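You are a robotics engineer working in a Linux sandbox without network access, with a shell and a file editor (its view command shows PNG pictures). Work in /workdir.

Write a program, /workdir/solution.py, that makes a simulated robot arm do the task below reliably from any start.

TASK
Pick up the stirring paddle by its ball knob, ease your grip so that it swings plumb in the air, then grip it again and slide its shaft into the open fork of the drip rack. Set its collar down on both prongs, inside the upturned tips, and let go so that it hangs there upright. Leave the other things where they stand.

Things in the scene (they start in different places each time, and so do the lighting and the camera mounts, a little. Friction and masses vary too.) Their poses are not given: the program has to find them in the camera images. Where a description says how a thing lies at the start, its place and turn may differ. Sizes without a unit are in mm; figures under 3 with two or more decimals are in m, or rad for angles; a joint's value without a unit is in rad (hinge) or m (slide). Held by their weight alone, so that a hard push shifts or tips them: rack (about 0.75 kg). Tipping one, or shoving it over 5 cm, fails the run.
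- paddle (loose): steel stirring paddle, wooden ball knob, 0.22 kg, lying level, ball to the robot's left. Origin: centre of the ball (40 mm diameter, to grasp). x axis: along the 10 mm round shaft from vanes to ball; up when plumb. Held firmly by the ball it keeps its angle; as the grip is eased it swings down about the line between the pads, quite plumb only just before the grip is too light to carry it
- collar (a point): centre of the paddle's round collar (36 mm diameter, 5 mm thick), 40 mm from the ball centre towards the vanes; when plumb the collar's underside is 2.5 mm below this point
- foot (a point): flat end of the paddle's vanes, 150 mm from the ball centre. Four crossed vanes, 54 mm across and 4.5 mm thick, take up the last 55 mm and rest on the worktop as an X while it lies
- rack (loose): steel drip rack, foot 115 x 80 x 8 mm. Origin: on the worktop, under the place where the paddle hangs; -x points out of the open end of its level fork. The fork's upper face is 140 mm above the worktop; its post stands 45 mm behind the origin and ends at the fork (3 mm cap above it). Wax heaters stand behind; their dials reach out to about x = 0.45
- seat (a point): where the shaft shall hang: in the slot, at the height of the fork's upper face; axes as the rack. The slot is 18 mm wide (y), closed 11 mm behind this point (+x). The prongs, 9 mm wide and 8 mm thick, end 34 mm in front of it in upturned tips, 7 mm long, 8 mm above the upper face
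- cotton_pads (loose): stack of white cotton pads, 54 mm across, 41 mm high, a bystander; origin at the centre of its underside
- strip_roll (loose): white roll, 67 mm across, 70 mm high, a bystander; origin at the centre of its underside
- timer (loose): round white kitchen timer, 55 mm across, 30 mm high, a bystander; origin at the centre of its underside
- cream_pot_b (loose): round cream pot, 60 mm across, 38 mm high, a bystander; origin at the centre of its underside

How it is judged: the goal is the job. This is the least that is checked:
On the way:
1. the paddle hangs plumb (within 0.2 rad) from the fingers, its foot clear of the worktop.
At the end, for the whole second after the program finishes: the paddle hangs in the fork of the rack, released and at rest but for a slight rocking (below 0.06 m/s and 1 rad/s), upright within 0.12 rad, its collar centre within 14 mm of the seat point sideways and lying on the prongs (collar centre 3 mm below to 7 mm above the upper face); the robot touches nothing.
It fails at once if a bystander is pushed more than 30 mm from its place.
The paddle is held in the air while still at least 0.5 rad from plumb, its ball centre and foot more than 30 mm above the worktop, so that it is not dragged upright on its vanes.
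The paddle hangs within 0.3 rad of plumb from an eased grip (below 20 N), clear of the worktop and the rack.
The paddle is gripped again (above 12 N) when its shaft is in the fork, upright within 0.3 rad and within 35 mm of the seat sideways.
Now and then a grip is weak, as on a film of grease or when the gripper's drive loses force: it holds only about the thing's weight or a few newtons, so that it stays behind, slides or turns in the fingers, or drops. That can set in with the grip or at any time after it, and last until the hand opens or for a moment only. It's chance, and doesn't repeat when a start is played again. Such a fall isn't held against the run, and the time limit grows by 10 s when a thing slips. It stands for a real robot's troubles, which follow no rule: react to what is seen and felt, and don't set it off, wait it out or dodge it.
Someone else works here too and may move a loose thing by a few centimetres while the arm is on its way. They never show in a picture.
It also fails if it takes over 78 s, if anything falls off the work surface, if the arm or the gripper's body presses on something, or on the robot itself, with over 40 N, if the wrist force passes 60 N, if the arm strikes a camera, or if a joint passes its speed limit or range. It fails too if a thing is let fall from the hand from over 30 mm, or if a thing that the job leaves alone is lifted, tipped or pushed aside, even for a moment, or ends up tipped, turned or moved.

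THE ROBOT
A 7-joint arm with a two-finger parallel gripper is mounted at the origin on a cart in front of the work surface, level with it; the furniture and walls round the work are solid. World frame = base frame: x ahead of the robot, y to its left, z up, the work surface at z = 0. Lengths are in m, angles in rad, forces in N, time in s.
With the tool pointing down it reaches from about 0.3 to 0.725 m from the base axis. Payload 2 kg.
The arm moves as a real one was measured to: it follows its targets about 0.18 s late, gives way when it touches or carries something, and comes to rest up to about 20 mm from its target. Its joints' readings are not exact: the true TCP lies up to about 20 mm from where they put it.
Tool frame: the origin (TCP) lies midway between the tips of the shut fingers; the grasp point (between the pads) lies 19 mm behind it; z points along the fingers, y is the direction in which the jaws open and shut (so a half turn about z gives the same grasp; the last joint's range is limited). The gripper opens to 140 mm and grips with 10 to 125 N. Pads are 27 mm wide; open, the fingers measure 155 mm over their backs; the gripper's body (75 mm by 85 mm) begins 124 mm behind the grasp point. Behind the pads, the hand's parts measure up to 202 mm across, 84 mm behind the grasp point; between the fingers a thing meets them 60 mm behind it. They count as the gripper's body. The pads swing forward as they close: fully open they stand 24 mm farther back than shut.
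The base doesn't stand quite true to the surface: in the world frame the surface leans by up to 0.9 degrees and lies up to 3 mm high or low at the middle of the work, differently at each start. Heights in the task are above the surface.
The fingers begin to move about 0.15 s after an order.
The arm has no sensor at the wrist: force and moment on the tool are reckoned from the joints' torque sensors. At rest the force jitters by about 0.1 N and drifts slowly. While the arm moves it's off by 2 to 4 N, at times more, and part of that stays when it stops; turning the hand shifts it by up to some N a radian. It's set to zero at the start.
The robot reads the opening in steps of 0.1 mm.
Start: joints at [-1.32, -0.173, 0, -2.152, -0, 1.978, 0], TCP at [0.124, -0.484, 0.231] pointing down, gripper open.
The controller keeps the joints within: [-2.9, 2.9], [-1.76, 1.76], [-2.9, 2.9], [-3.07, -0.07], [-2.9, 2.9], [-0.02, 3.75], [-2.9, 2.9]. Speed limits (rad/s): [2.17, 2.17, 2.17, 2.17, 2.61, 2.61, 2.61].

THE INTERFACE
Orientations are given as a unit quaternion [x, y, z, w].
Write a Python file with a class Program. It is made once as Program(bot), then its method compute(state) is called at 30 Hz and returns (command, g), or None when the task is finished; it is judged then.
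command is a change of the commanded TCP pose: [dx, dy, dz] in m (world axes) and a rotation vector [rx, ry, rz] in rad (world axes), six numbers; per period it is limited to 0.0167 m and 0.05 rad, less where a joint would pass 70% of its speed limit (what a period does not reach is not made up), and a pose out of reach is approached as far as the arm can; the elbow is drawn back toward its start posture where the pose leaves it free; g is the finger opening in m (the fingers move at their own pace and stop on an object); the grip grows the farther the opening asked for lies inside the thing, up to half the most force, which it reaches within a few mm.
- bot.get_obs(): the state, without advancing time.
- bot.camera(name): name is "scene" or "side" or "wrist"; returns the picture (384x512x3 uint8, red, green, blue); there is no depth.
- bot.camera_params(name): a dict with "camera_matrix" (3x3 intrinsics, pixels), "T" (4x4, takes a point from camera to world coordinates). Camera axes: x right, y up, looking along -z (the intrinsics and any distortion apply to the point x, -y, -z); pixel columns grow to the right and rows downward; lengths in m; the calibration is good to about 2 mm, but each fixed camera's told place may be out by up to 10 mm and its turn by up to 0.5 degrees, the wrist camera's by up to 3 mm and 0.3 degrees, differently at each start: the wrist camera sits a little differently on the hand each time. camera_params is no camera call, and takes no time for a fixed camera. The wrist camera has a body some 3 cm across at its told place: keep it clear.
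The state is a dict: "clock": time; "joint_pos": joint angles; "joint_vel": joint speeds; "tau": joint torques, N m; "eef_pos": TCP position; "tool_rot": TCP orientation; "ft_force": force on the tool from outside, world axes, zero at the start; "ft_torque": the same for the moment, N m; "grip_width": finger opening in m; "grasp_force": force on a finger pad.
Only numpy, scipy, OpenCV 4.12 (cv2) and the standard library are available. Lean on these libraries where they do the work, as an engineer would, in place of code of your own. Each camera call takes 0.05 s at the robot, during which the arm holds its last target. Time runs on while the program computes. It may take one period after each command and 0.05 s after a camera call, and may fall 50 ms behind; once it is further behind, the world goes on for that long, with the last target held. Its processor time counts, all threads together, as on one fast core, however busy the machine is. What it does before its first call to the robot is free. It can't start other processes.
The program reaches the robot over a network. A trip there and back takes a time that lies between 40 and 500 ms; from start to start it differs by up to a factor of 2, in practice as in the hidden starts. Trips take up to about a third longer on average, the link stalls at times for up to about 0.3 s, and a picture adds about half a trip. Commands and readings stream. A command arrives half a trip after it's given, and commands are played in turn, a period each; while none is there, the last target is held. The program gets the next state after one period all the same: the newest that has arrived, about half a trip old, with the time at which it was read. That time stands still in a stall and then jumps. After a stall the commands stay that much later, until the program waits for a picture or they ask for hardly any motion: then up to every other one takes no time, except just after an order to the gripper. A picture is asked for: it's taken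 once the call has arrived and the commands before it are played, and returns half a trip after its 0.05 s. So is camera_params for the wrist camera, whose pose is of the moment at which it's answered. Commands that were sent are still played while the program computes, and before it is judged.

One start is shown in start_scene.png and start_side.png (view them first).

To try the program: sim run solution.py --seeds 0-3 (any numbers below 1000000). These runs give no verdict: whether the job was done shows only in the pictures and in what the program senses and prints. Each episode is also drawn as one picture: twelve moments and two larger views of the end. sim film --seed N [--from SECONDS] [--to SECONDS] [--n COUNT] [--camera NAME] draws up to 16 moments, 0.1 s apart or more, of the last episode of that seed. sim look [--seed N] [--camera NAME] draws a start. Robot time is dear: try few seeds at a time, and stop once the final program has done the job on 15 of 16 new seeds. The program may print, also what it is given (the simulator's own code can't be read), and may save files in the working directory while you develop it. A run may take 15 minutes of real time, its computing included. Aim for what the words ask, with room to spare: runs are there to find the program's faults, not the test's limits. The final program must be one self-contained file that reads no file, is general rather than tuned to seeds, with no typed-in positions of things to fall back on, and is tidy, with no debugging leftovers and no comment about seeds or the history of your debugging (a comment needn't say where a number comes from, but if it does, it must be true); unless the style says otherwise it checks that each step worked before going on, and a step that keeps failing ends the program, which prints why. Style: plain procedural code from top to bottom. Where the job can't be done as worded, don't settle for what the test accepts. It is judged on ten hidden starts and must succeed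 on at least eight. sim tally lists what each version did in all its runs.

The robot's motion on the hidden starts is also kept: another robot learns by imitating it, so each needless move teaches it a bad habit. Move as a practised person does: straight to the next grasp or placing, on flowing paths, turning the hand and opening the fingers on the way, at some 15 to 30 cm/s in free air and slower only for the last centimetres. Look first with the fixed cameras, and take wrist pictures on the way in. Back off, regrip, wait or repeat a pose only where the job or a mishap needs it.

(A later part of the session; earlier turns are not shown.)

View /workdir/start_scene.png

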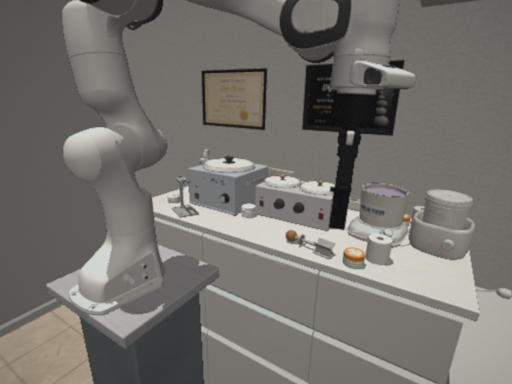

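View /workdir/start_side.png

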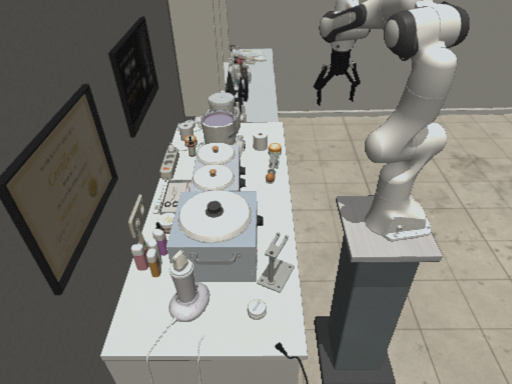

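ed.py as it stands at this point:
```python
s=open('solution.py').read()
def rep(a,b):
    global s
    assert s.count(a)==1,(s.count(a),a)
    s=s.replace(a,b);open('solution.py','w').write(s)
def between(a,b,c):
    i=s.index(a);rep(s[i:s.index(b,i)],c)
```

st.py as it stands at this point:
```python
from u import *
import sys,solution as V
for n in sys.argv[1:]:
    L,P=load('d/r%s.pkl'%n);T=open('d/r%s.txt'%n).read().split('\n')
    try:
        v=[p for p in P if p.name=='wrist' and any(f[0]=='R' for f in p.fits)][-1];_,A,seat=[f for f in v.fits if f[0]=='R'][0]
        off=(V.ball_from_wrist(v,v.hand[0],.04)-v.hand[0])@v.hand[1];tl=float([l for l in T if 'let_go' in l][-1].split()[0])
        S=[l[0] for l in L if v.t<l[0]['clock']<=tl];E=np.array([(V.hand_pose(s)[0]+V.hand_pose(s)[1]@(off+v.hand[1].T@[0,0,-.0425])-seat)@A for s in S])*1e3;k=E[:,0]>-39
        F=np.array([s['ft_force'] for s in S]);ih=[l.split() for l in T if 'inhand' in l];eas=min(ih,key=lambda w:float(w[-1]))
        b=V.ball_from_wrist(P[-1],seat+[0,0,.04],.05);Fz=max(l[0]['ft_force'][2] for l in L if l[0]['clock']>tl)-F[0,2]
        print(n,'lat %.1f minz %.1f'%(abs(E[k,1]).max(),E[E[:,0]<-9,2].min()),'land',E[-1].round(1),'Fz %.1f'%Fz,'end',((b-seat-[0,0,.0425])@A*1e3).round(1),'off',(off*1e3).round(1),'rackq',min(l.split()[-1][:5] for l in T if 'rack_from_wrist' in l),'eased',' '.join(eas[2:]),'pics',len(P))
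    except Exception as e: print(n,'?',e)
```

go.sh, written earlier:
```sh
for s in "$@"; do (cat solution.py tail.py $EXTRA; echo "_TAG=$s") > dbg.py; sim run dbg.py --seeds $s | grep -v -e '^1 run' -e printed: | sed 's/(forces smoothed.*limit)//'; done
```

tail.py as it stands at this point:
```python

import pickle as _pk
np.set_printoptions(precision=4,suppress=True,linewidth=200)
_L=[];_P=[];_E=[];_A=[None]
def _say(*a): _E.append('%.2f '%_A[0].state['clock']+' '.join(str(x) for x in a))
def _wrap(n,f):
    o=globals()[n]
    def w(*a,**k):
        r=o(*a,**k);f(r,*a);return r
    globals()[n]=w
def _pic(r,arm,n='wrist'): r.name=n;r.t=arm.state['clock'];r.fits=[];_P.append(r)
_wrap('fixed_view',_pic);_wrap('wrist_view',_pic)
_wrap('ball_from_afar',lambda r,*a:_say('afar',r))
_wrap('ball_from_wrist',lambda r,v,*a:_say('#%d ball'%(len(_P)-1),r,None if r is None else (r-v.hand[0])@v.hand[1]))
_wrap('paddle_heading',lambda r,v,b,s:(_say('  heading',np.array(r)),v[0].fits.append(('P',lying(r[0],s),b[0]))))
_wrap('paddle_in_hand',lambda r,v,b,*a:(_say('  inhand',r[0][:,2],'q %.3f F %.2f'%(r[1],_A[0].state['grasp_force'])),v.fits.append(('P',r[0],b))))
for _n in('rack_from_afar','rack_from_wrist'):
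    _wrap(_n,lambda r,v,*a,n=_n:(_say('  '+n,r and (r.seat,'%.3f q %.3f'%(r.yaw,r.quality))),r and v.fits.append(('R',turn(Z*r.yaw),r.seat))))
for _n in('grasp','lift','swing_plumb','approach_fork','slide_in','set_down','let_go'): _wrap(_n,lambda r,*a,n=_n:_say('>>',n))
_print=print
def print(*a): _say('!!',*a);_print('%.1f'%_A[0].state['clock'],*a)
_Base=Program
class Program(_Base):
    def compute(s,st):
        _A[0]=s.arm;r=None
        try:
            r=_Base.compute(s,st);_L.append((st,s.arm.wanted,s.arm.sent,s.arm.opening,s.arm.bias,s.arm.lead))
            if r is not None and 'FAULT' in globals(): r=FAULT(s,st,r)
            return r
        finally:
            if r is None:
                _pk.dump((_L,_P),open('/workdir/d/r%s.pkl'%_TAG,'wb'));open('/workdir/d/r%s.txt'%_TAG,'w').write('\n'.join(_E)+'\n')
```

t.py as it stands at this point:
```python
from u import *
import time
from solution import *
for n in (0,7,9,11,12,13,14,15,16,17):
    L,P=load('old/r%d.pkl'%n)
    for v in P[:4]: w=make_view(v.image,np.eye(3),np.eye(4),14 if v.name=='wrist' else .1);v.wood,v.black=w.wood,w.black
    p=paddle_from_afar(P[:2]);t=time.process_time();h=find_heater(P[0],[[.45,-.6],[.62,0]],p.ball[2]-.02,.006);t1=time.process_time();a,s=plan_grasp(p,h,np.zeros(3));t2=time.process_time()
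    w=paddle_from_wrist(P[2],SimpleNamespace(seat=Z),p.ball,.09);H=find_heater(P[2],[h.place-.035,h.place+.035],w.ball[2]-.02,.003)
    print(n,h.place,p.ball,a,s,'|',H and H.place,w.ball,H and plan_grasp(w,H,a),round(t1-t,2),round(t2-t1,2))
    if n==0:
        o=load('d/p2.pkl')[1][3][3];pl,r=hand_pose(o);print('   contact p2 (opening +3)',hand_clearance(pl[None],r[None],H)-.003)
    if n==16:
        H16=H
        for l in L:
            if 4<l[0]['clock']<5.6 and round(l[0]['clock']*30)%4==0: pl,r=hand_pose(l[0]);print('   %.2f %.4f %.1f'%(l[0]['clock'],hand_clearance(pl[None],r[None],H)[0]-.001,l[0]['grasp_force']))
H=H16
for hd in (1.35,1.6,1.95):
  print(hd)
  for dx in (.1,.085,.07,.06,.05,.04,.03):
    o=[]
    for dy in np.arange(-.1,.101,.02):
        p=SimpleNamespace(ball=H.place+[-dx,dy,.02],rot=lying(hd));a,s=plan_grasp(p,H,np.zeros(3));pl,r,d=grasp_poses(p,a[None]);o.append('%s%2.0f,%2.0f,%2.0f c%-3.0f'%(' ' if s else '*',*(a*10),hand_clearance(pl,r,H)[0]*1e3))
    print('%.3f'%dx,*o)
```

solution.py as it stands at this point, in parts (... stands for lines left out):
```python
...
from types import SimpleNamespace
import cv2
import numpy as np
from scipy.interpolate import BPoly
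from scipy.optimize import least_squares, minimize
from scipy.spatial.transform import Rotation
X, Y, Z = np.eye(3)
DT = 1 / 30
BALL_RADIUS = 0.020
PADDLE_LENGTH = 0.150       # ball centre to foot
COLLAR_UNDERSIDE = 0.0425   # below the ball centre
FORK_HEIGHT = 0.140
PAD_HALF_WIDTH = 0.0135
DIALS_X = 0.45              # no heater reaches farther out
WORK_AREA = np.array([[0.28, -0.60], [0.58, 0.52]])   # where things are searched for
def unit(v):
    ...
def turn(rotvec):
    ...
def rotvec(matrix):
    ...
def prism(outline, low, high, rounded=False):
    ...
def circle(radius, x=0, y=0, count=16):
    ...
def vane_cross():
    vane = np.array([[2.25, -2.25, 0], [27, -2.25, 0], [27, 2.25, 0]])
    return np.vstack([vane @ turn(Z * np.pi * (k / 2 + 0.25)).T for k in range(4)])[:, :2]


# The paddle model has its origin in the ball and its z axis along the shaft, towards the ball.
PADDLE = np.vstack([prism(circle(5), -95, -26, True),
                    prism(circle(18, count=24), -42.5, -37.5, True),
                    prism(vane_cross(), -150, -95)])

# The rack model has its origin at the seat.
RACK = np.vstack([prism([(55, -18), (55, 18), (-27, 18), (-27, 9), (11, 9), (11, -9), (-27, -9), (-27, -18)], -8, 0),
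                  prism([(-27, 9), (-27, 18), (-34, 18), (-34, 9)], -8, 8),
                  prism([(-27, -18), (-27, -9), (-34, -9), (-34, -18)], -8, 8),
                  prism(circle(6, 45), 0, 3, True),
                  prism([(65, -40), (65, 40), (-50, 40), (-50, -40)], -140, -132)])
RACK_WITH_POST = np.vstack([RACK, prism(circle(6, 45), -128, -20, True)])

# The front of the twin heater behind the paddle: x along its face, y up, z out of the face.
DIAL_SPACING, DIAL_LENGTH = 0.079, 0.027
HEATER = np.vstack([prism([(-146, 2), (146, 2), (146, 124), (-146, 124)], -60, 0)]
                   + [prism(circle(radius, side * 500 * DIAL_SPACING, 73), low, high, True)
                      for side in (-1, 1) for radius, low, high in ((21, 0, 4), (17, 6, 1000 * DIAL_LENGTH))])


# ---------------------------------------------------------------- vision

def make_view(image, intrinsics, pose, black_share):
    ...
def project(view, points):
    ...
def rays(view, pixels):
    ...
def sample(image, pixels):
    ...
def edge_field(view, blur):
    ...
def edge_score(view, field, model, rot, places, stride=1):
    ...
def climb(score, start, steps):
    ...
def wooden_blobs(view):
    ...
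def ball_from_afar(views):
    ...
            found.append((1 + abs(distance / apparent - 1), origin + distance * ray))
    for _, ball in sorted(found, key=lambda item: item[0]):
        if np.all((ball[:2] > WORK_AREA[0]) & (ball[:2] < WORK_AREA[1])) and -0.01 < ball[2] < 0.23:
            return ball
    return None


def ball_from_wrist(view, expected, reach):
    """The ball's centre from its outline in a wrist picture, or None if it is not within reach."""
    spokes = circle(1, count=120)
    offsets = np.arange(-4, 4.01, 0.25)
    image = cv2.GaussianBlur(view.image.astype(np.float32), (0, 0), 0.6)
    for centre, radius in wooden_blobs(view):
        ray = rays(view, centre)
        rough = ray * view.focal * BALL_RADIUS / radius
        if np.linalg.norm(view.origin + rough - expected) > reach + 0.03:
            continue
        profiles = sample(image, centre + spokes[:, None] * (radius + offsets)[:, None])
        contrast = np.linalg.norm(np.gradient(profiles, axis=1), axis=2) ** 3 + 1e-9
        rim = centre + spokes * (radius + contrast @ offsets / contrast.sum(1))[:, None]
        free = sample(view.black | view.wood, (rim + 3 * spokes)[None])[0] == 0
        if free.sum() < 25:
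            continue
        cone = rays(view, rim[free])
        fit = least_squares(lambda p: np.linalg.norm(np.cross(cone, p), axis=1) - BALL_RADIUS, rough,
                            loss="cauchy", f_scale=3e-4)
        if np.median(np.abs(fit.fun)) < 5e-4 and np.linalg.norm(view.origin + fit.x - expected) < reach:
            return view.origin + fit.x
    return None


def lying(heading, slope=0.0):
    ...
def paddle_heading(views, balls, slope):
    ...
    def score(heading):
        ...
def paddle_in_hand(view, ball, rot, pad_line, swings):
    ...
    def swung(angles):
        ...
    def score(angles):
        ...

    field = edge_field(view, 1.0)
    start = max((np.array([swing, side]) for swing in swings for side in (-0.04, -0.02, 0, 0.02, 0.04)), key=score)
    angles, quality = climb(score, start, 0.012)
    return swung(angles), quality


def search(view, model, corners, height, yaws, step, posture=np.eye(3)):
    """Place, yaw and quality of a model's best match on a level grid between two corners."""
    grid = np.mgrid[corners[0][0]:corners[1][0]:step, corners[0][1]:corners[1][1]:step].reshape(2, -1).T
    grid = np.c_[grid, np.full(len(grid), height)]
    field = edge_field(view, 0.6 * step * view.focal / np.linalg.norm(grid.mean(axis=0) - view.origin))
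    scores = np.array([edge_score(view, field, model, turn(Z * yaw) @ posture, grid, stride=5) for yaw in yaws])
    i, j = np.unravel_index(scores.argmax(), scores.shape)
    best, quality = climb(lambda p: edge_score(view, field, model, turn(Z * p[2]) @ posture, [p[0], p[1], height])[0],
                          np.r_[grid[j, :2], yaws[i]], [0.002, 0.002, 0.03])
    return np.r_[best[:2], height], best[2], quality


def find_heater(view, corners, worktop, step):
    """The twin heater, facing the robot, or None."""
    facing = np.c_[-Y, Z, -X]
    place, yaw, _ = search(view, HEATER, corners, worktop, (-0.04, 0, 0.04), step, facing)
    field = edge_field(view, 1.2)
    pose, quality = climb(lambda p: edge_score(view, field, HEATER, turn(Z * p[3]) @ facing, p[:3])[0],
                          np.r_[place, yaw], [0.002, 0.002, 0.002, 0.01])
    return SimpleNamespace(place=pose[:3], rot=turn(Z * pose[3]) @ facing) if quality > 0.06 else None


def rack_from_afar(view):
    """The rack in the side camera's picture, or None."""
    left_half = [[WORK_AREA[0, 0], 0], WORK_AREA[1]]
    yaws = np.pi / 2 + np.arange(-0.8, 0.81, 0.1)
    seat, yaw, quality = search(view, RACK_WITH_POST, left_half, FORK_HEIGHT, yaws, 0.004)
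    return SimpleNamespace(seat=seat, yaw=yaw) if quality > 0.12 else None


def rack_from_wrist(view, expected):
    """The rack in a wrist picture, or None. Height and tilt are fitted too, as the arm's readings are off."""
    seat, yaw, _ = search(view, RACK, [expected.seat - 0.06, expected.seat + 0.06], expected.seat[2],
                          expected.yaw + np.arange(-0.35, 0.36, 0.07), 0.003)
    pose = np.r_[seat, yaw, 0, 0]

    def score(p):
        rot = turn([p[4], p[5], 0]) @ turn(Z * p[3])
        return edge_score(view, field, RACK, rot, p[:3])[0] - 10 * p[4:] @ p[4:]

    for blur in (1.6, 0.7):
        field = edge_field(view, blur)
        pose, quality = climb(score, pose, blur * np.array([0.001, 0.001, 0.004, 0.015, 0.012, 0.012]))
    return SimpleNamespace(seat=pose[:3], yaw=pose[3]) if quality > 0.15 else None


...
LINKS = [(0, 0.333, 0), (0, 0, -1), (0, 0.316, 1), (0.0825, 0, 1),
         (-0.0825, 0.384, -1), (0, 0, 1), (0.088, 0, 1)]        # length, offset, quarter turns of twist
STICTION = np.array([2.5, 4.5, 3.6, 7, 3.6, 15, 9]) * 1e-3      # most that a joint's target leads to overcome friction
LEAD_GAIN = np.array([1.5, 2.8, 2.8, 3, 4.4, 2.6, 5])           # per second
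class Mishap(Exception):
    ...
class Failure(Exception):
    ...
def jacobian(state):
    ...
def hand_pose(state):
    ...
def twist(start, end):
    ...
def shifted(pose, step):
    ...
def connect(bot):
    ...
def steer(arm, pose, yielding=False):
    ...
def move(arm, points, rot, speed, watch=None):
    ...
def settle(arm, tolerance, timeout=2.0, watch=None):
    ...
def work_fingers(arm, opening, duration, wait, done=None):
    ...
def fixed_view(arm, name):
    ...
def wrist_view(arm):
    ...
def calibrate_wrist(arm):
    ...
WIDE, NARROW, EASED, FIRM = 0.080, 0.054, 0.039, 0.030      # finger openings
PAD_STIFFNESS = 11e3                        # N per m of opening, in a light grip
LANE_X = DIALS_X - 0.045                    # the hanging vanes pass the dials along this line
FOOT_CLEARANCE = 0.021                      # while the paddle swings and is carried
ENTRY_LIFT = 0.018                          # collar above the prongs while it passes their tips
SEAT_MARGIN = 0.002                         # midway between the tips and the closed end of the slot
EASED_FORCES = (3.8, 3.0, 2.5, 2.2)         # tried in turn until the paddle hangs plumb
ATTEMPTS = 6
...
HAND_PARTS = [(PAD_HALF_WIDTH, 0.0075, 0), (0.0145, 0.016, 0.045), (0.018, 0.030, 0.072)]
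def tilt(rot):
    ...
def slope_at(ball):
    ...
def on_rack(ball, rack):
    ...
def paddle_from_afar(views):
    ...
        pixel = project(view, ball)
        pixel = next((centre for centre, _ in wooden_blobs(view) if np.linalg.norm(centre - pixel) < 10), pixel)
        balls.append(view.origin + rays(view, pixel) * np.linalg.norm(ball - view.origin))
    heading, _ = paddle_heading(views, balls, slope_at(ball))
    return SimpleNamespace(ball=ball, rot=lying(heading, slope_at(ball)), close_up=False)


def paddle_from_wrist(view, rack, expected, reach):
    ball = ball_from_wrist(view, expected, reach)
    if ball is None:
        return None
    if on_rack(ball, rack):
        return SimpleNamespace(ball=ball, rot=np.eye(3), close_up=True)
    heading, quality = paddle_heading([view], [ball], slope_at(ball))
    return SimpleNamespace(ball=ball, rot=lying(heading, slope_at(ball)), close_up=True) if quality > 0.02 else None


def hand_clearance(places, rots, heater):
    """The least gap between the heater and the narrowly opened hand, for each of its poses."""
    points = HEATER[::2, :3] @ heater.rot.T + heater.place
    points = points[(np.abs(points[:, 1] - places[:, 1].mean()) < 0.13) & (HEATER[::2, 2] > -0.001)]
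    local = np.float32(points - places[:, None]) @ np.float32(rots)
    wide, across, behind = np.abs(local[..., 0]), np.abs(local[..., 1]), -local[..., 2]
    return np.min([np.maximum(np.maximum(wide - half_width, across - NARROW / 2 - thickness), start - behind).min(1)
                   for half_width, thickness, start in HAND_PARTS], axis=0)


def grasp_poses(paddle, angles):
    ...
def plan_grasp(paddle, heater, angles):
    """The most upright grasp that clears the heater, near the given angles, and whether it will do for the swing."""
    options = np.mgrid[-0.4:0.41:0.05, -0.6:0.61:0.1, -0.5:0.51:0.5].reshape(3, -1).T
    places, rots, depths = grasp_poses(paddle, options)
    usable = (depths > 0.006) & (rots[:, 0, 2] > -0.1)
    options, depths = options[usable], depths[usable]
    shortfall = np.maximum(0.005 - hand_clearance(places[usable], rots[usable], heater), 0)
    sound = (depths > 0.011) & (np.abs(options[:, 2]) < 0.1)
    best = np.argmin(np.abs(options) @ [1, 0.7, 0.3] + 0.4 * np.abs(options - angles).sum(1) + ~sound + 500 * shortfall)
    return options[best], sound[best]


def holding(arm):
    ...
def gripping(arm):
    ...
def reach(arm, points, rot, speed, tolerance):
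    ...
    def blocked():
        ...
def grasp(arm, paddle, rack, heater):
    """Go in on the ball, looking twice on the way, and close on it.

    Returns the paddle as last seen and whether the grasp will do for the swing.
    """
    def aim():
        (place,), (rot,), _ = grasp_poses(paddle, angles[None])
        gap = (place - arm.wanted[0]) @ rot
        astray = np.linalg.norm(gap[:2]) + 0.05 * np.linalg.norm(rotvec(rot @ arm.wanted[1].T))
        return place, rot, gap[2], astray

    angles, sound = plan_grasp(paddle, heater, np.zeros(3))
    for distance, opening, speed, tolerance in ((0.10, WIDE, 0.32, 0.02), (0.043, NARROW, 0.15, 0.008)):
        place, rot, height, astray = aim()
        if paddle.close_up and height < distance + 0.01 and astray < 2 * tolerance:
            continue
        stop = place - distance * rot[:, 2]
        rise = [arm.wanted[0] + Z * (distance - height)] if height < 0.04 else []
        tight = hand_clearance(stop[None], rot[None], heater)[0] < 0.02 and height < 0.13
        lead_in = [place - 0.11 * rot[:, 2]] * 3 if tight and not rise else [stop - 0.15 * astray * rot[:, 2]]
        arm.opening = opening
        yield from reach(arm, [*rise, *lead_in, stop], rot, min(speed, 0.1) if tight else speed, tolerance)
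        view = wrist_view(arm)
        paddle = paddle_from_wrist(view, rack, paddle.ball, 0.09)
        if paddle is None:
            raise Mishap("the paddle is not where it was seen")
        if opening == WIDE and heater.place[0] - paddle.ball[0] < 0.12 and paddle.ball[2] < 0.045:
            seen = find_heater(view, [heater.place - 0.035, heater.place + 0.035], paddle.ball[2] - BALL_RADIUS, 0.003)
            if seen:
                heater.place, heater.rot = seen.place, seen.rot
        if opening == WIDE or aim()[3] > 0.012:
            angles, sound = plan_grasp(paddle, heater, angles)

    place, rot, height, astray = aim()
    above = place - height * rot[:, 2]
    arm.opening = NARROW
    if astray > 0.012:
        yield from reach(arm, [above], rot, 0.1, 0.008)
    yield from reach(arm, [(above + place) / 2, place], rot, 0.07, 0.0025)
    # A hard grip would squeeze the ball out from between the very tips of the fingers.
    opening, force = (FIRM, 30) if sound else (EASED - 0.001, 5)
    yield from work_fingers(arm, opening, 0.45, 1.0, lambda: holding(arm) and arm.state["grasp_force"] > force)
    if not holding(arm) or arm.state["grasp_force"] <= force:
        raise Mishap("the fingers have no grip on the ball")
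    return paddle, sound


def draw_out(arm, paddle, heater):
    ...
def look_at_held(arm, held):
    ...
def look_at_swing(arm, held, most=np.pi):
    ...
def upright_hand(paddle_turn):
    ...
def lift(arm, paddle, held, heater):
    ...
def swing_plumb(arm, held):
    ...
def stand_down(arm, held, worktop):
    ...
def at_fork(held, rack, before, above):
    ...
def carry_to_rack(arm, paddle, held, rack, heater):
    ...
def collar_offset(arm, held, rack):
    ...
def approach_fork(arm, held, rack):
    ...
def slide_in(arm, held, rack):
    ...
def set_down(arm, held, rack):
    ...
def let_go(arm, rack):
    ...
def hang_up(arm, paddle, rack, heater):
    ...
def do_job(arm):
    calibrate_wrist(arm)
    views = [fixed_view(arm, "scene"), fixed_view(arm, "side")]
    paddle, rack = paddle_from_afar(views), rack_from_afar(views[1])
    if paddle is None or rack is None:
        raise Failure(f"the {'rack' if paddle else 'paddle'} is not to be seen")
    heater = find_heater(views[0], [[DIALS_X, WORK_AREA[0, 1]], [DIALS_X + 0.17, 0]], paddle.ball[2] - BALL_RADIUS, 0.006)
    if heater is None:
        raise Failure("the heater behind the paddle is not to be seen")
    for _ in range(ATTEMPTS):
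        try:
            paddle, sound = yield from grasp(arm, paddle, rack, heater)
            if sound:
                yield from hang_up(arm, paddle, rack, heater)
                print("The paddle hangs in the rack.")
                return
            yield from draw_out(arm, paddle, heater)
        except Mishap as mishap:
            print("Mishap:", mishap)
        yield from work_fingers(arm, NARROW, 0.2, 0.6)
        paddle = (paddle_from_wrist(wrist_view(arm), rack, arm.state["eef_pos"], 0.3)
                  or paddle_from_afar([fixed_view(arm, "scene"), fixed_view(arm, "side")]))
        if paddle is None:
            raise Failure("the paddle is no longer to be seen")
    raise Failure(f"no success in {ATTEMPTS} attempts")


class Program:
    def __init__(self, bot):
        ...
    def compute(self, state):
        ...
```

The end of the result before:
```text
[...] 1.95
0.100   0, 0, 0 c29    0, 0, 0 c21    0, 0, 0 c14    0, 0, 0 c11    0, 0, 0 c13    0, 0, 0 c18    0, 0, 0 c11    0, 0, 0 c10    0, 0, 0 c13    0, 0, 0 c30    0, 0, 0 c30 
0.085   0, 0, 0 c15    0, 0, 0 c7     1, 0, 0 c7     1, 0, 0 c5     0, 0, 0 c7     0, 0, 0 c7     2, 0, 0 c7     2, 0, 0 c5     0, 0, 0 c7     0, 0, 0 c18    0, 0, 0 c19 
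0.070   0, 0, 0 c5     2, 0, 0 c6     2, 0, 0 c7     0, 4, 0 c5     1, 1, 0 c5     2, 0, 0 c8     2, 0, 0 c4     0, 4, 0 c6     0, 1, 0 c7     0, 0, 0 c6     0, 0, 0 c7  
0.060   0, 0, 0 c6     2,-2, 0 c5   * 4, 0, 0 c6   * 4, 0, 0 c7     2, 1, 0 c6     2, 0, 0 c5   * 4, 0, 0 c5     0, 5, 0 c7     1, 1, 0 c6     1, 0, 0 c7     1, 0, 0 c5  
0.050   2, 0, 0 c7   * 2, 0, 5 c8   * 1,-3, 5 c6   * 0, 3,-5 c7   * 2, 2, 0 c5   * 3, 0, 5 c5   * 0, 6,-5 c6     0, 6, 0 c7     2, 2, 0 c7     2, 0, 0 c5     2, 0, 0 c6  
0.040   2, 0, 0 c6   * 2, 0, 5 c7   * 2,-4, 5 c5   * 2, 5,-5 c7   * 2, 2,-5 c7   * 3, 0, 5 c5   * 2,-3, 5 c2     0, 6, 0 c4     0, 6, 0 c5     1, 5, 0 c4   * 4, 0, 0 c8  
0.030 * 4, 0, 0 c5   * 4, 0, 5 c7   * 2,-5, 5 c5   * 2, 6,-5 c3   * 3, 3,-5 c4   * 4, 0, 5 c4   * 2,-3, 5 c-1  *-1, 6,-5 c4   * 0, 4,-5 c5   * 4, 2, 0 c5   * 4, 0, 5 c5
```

```bash
cd /workdir; python3 - <<'E'
from ed import *
rep('''1000 * DIAL_LENGTH))])
''','''1000 * DIAL_LENGTH))])
HEATER_KEEP_OUT = np.vstack([prism([(-146, 2), (146, 2), (146, 126), (-146, 126)], -1, 0)[::2]]
                            + [prism(circle(20, side * 500 * DIAL_SPACING, 73, 24), 0, 1000 * DIAL_LENGTH)
                               for side in (-1, 1)])[:, :3]
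''')
between("    points = HEATER[::2","    local = ",'''    points = HEATER_KEEP_OUT @ heater.rot.T + heater.place
''')
between("def search(","def find_heater",'''def search(view, model, corners, heights, yaws, step, posture=np.eye(3)):
    """Place, yaw and quality of a model's best match on a grid between two corners."""
    axes = [np.arange(corners[0][k], corners[1][k], step) for k in (0, 1)]
    grid = np.reshape(np.meshgrid(*axes, heights), (3, -1)).T
    field = edge_field(view, 0.6 * step * view.focal / np.linalg.norm(grid.mean(axis=0) - view.origin))
    scores = np.array([edge_score(view, field, model, turn(Z * yaw) @ posture, grid, stride=5) for yaw in yaws])
    i, j = np.unravel_index(scores.argmax(), scores.shape)
    best, quality = climb(lambda p: edge_score(view, field, model, turn(Z * p[3]) @ posture, p[:3])[0],
                          np.r_[grid[j], yaws[i]], [0.002, 0.002, 0.002 * (len(heights) > 1), 0.03])
    return best[:3], best[3], quality


''')
rep("corners, worktop, step):","corners, heights, step):");rep("corners, worktop, (-0.04, 0, 0.04)","corners, heights, (-0.03, 0, 0.03, 0.06)")
rep("left_half, FORK_HEIGHT,","left_half, [FORK_HEIGHT],");rep("expected.seat[2],\n","expected.seat[2:],\n")
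rep("paddle.ball[2] - BALL_RADIUS, 0.006)","[0], 0.006)")
rep("0.005 - hand_clear","0.0065 - hand_clear")
rep("    angles, sound = plan_grasp(paddle, heater, np.zeros(3))\n","    angles, sound = plan_grasp(paddle, heater, np.zeros(3)) if paddle.close_up else (np.zeros(3), True)\n")
rep("(0.10, WIDE","(0.115, WIDE");rep("height < 0.13\n","height < 0.15\n")
between("        paddle = paddle_from_wrist(view, rack, paddle.ball, 0.09)","        if opening == WIDE or aim",'''        seen = paddle_from_wrist(view, rack, paddle.ball, 0.09, None if sound else paddle.rot)
        if seen is None:
            raise Mishap("the paddle is not where it was seen")
        drift, paddle = seen.ball - paddle.ball, seen
        if opening == WIDE:
            update_heater(view, heater, paddle.ball)
        elif np.linalg.norm(drift) < 0.012:     # so little is the error of the arm's readings
            heater.place = heater.place + drift
''')
rep("def paddle_from_wrist(view, rack, expected, reach):\n    ball = ball_from_wrist(view, expected, reach)","def paddle_from_wrist(view, rack, expected, within, known_rot=None):\n    ball = ball_from_wrist(view, expected, within)")
rep("    if on_rack(ball, rack):\n        return SimpleNamespace(ball=ball, rot=np.eye(3), close_up=True)\n","    if on_rack(ball, rack):\n        known_rot = np.eye(3)\n    if known_rot is not None:\n        return SimpleNamespace(ball=ball, rot=known_rot, close_up=True)\n")
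rep("def ball_from_wrist(view, expected, reach):","def ball_from_wrist(view, expected, within):");rep("> reach + 0.03","> within + 0.03");rep("< reach:","< within:");rep("if it is not within reach","if it is not near the expected place")
rep("def hand_clearance",'''def update_heater(view, heater, ball):
    """Measure the heater in a wrist picture if the ball lies near it."""
    if heater.place[0] - ball[0] < 0.14 and ball[2] < 0.045:
        heights = ball[2] - BALL_RADIUS + np.array([-0.006, 0, 0.006])
        seen = find_heater(view, [heater.place - 0.05, heater.place + 0.05], heights, 0.003)
        if seen:
            heater.place, heater.rot = seen.place, seen.rot


def hand_clearance''')
E
python3 - <<'E'
s=open('tail.py').read()
s=s.replace("'%.3f q %.3f'%(r.yaw,r.quality)","'%.3f q %.3f'%(r.yaw,_Q[-1])").replace("def _pic","_Q=[]\n_wrap('climb',lambda r,*a:_Q.append(r[1]))\n_wrap('find_heater',lambda r,*a:_say('  heater',r and r.place,round(_Q[-1],3)))\n_wrap('plan_grasp',lambda r,p,h,a:_say('  plan',*r,p.ball-h.place))\ndef _pic")
s=s.replace("            if r is None:\n","            if r is None or (np.linalg.norm(st['ft_force'])>40 or st['clock']>75) and not hasattr(s,'dumped'):\n                s.dumped=1\n")
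open('tail.py','w').write(s)
s=open('t.py').read().replace("p.ball[2]-.02,.006","[0],.006").replace("[h.place-.035,h.place+.035],w.ball[2]-.02,","[h.place-.05,h.place+.05],w.ball[2]-.02+np.array([-.006,0,.006]),").replace("(1.35,1.6,1.95)","(1.7,)");open('t.py','w').write(s)
E
python3 t.py;  bash go.sh 18 16 7 | grep -v drawn; python3 st.py 18 16 7; head -40 d/r18.txt; grep -h plan d/r16.txt d/r7.txt
```

```text
0 [ 0.5522 -0.1865  0.0023] [ 0.4609 -0.1892  0.0183] [0. 0. 0.] True | [ 0.539  -0.1959  0.0093] [ 0.4664 -0.2028  0.0237] (array([0.25, 0.  , 0.  ]), np.True_) 0.08 0.01
   contact p2 (opening +3) [-0.0021]
7 [ 0.5352 -0.1889  0.0007] [ 0.4684 -0.2099  0.019 ] [0.2 0.1 0. ] True | [ 0.5406 -0.1993  0.0054] [ 0.4707 -0.2212  0.0224] (array([0.15, 0.2 , 0.  ]), np.True_) 0.07 0.01
9 [ 0.5064 -0.1941  0.0177] [ 0.4611 -0.2517  0.0155] [ 0.05 -0.3   0.5 ] False | [ 0.5401 -0.2071  0.0077] [ 0.4413 -0.2852  0.0232] (array([0., 0., 0.]), np.True_) 0.08 0.01
11 [ 0.5245 -0.1879 -0.001 ] [ 0.4213 -0.2893  0.0133] [0. 0. 0.] True | [ 0.5431 -0.2316 -0.0045] [ 0.4136 -0.3071  0.0148] (array([0., 0., 0.]), np.True_) 0.08 0.01
12 [ 0.5338 -0.1883  0.0055] [ 0.4221 -0.0958  0.0199] [0. 0. 0.] True | [ 0.544  -0.1942  0.0017] [ 0.4245 -0.1052  0.0228] (array([0., 0., 0.]), np.True_) 0.08 0.01
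13 [ 0.5137 -0.1962  0.0134] [ 0.4164 -0.1362  0.0242] [0. 0. 0.] True | [ 0.5438 -0.1931  0.0047] [ 0.4127 -0.1724  0.0216] (array([0., 0., 0.]), np.True_) 0.09 0.01
14 [ 0.5179 -0.1835  0.014 ] [ 0.4088 -0.2266  0.0236] [0. 0. 0.] True | [ 0.5421 -0.2014 -0.0012] [ 0.4049 -0.2495  0.0217] (array([0., 0., 0.]), np.True_) 0.08 0.01
15 [ 0.5314 -0.1972 -0.0001] [ 0.4045 -0.2712  0.0103] [0. 0. 0.] True | None [ 0.4086 -0.2813  0.0153] None 0.07 0.01
16 [ 0.5465 -0.1796 -0.0006] [ 0.4714 -0.2421  0.0249] [0.25 0.   0.  ] True | [ 0.54   -0.2002  0.0088] [ 0.4914 -0.2574  0.0275] (array([ 0.05, -0.3 ,  0.5 ]), np.False_) 0.07 0.01
   4.52 0.0015 0.4
   4.55 0.0015 0.5
   4.65 0.0014 0.7
   4.68 0.0015 0.7
   4.92 0.0009 0.2
   4.95 0.0004 0.2
   5.05 -0.0014 0.2
   5.08 -0.0013 0.1
   5.32 0.0006 2.0
   5.35 0.0008 2.3
   5.45 0.0010 2.5
   5.48 0.0010 2.6
17 [ 0.5509 -0.1707  0.0001] [ 0.4148 -0.2639  0.0298] [0. 0. 0.] True | [ 0.5402 -0.1988  0.0008] [ 0.4257 -0.2788  0.0194] (array([0., 0., 0.]), np.True_) 0.07 0.01
1.7
0.100   0, 0, 0 c23    0, 0, 0 c20    0, 0, 0 c18    0, 0, 0 c15    0, 0, 0 c14    0, 0, 0 c13    0, 0, 0 c15    0, 0, 0 c12    0, 0, 0 c11    0, 0, 0 c13    0, 0, 0 c32 
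0.085   0, 0, 0 c13    0, 0, 0 c8     1, 0, 0 c8     1, 0, 0 c7     1, 0, 0 c7     1, 0, 0 c8     2, 0, 0 c8     2, 0, 0 c7     2, 0, 0 c7     0, 0, 0 c11    0, 0, 0 c21 
0.070   0, 0, 0 c14    0,-3, 0 c9     0,-6, 0 c6   * 4, 0, 0 c10    2, 2, 0 c4     2,-1, 0 c5   * 4, 0, 0 c10  * 4, 0, 0 c9     0, 4, 0 c10    0, 0, 0 c8     0, 0, 0 c8  
0.060   0, 0, 0 c10    1,-2, 0 c8   * 4, 0, 0 c8   * 4, 0, 0 c7   * 4, 0, 0 c7   * 4, 0, 0 c8   * 4, 0, 0 c6   * 4, 0, 0 c6     0, 4, 0 c8     1, 0, 0 c7     1, 0, 0 c8  
0.050   2, 0, 0 c10    2,-2, 0 c7   * 0,-3, 5 c7   * 2, 6,-5 c7   * 3, 2,-5 c7   * 4,-1, 0 c4   * 3,-3, 5 c2   * 0, 6,-5 c9   * 2, 4, 0 c7     2, 0, 0 c7     2, 0, 0 c7  
0.040   2, 0, 0 c10  * 2,-2, 0 c7   * 1,-4, 5 c7   *-1,-6, 5 c1     2, 3, 0 c0     2, 0, 0 c1   * 3,-3, 5 c2   *-2, 6,-5 c6   * 0, 4,-5 c7   * 3, 0, 0 c7   * 3, 0, 0 c7  
0.030 * 4, 0, 0 c9   * 4,-2, 0 c7   * 2,-5, 5 c9   * 0,-6, 5 c-2  * 2, 3, 0 c0   * 4, 0, 0 c2   * 2,-3, 5 c-1  *-1, 6,-5 c-0  * 2, 5,-5 c7   * 4, 0, 0 c7   * 4, 0, 0 c7  
seed 18: ran (35.08 s, 1.02 s of it while the program computed)
  peaks : {'wrist_N': 17.78, 'joint_speed': 0.71}; upsets: ['paddle was moved 35 mm at 2.5 s']
    5.3 Mishap: the hand met something on its way to the ball
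    33.7 The paddle hangs in the rack.
seed 16: ran (29.74 s, 0.93 s of it while the program computed)
  peaks : {'wrist_N': 11.82, 'joint_speed': 0.3}; upsets: ['paddle was moved 20 mm at 2.5 s']
    28.4 The paddle hangs in the rack.
seed 7: ran (24.63 s, 0.9 s of it while the program computed)
  peaks : {'wrist_N': 17.13, 'joint_speed': 0.39}
    23.3 The paddle hangs in the rack.
18 lat 5.0 minz 12.8 land [-2.9  0.8  1. ] Fz 6.1 end [-5.7 -3.9 -1.3] off [ -0.3  -0.1 -11.6] rackq 0.343 eased [-0.0658 0.055 0.9963] q 0.171 F 7.21 pics 16
16 lat 1.7 minz 16.7 land [-3.7  1.6  5.6] Fz 4.7 end [-1.7 -0.3  8.9] off [ -3.5   0.1 -12.4] rackq 0.303 eased [0.0096 0.0552 0.9984] q 0.074 F 7.15 pics 14
7 lat 1.5 minz 13.2 land [-1.2 -0.5  1.6] Fz 2.3 end [-2.  -3.9  4.3] off [ -3.1  -0.1 -13.2] rackq 0.439 eased [-0.0157 0.0648 0.9978] q 0.120 F 4.12 pics 13
0.20 afar [ 0.4716 -0.2324  0.0153]
0.20   heading [2.0043 0.3186]
0.20   rack_from_afar (array([0.3894, 0.2096, 0.14  ]), '1.312 q 0.355')
0.20   heater [ 0.551  -0.187   0.0005] 0.341
0.20 >> grasp
3.77 #3 ball [ 0.5021 -0.2309  0.0235] [ 0.021  -0.0303  0.0853]
3.77   heading [1.9943 0.0904]
3.77   heater [ 0.5426 -0.2051 -0.0032] 0.126
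3.77   plan [ 0.2  0.4 -0.5] False [-0.0405 -0.0259  0.0267]
5.28 !! Mishap: the hand met something on its way to the ball
6.28 #4 ball [ 0.5038 -0.2277  0.0252] [-0.0087 -0.0029  0.1032]
6.28   heading [2.0028 0.0895]
6.28 >> grasp
6.28   plan [ 0.25  0.4  -0.5 ] False [-0.0388 -0.0226  0.0284]
7.17 #5 ball [ 0.501  -0.2251  0.0249] [-0.0124 -0.0092  0.1018]
7.17   heater [ 0.5407 -0.1951  0.0074] 0.189
7.17   plan [ 0.25  0.4  -0.5 ] False [-0.0397 -0.03    0.0175]
8.76 #6 ball [ 0.5037 -0.2254  0.0254] [ 0.002  -0.0016  0.0412]
13.36 #7 ball [ 0.4527 -0.2213  0.0243] [ 0.0008  0.0017 -0.0074]
13.36   heading [1.9747 0.1371]
13.36 >> grasp
13.36   plan [0.05 0.   0.  ] True [-0.0908 -0.026   0.0165]
15.79 #8 ball [ 0.4538 -0.222   0.0251] [-0.0014  0.0044  0.0196]
15.79   heading [2.0025 0.0977]
18.49 >> lift
19.39 #9 ball [ 0.4643 -0.2179  0.0727] [ 0.0015 -0.0001 -0.0135]
19.39   inhand [-0.5412  0.8259  0.1583] q 0.085 F 61.53
21.89 >> swing_plumb
23.30 #10 ball [ 0.4032 -0.1903  0.1711] [-0.0005 -0.0001 -0.0124]
23.30   inhand [-0.0658  0.055   0.9963] q 0.171 F 7.21
24.13 #11 ball [ 0.4035 -0.1902  0.1707] [-0.0005 -0.0001 -0.0119]
24.13   inhand [-0.0672  0.0561  0.9962] q 0.159 F 61.44
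25.93 >> approach_fork
26.09 #12 ball [0.3682 0.1166 0.1971] [-0.0003 -0.0001 -0.0115]
26.09   rack_from_wrist (array([0.4016, 0.1971, 0.1445]), '1.307 q 0.343')
27.87 #13 ball [0.3842 0.1436 0.2018] [-0.0003 -0.0001 -0.0116]
27.87   rack_from_wrist (array([0.4021, 0.1961, 0.146 ]), '1.305 q 0.436')
27.87 >> slide_in
30.41 >> set_down
30.75 #14 ball [0.4004 0.1967 0.202 ] [-0.0004 -0.0001 -0.0116]
3.60   plan [ 0.05 -0.3   0.5 ] False [-0.049  -0.0577  0.0251]
10.39   plan [0.05 0.   0.  ] True [-0.0874 -0.0598  0.0257]
3.97   plan [0.15 0.2  0.  ] True [-0.0706 -0.0199  0.0237]
```

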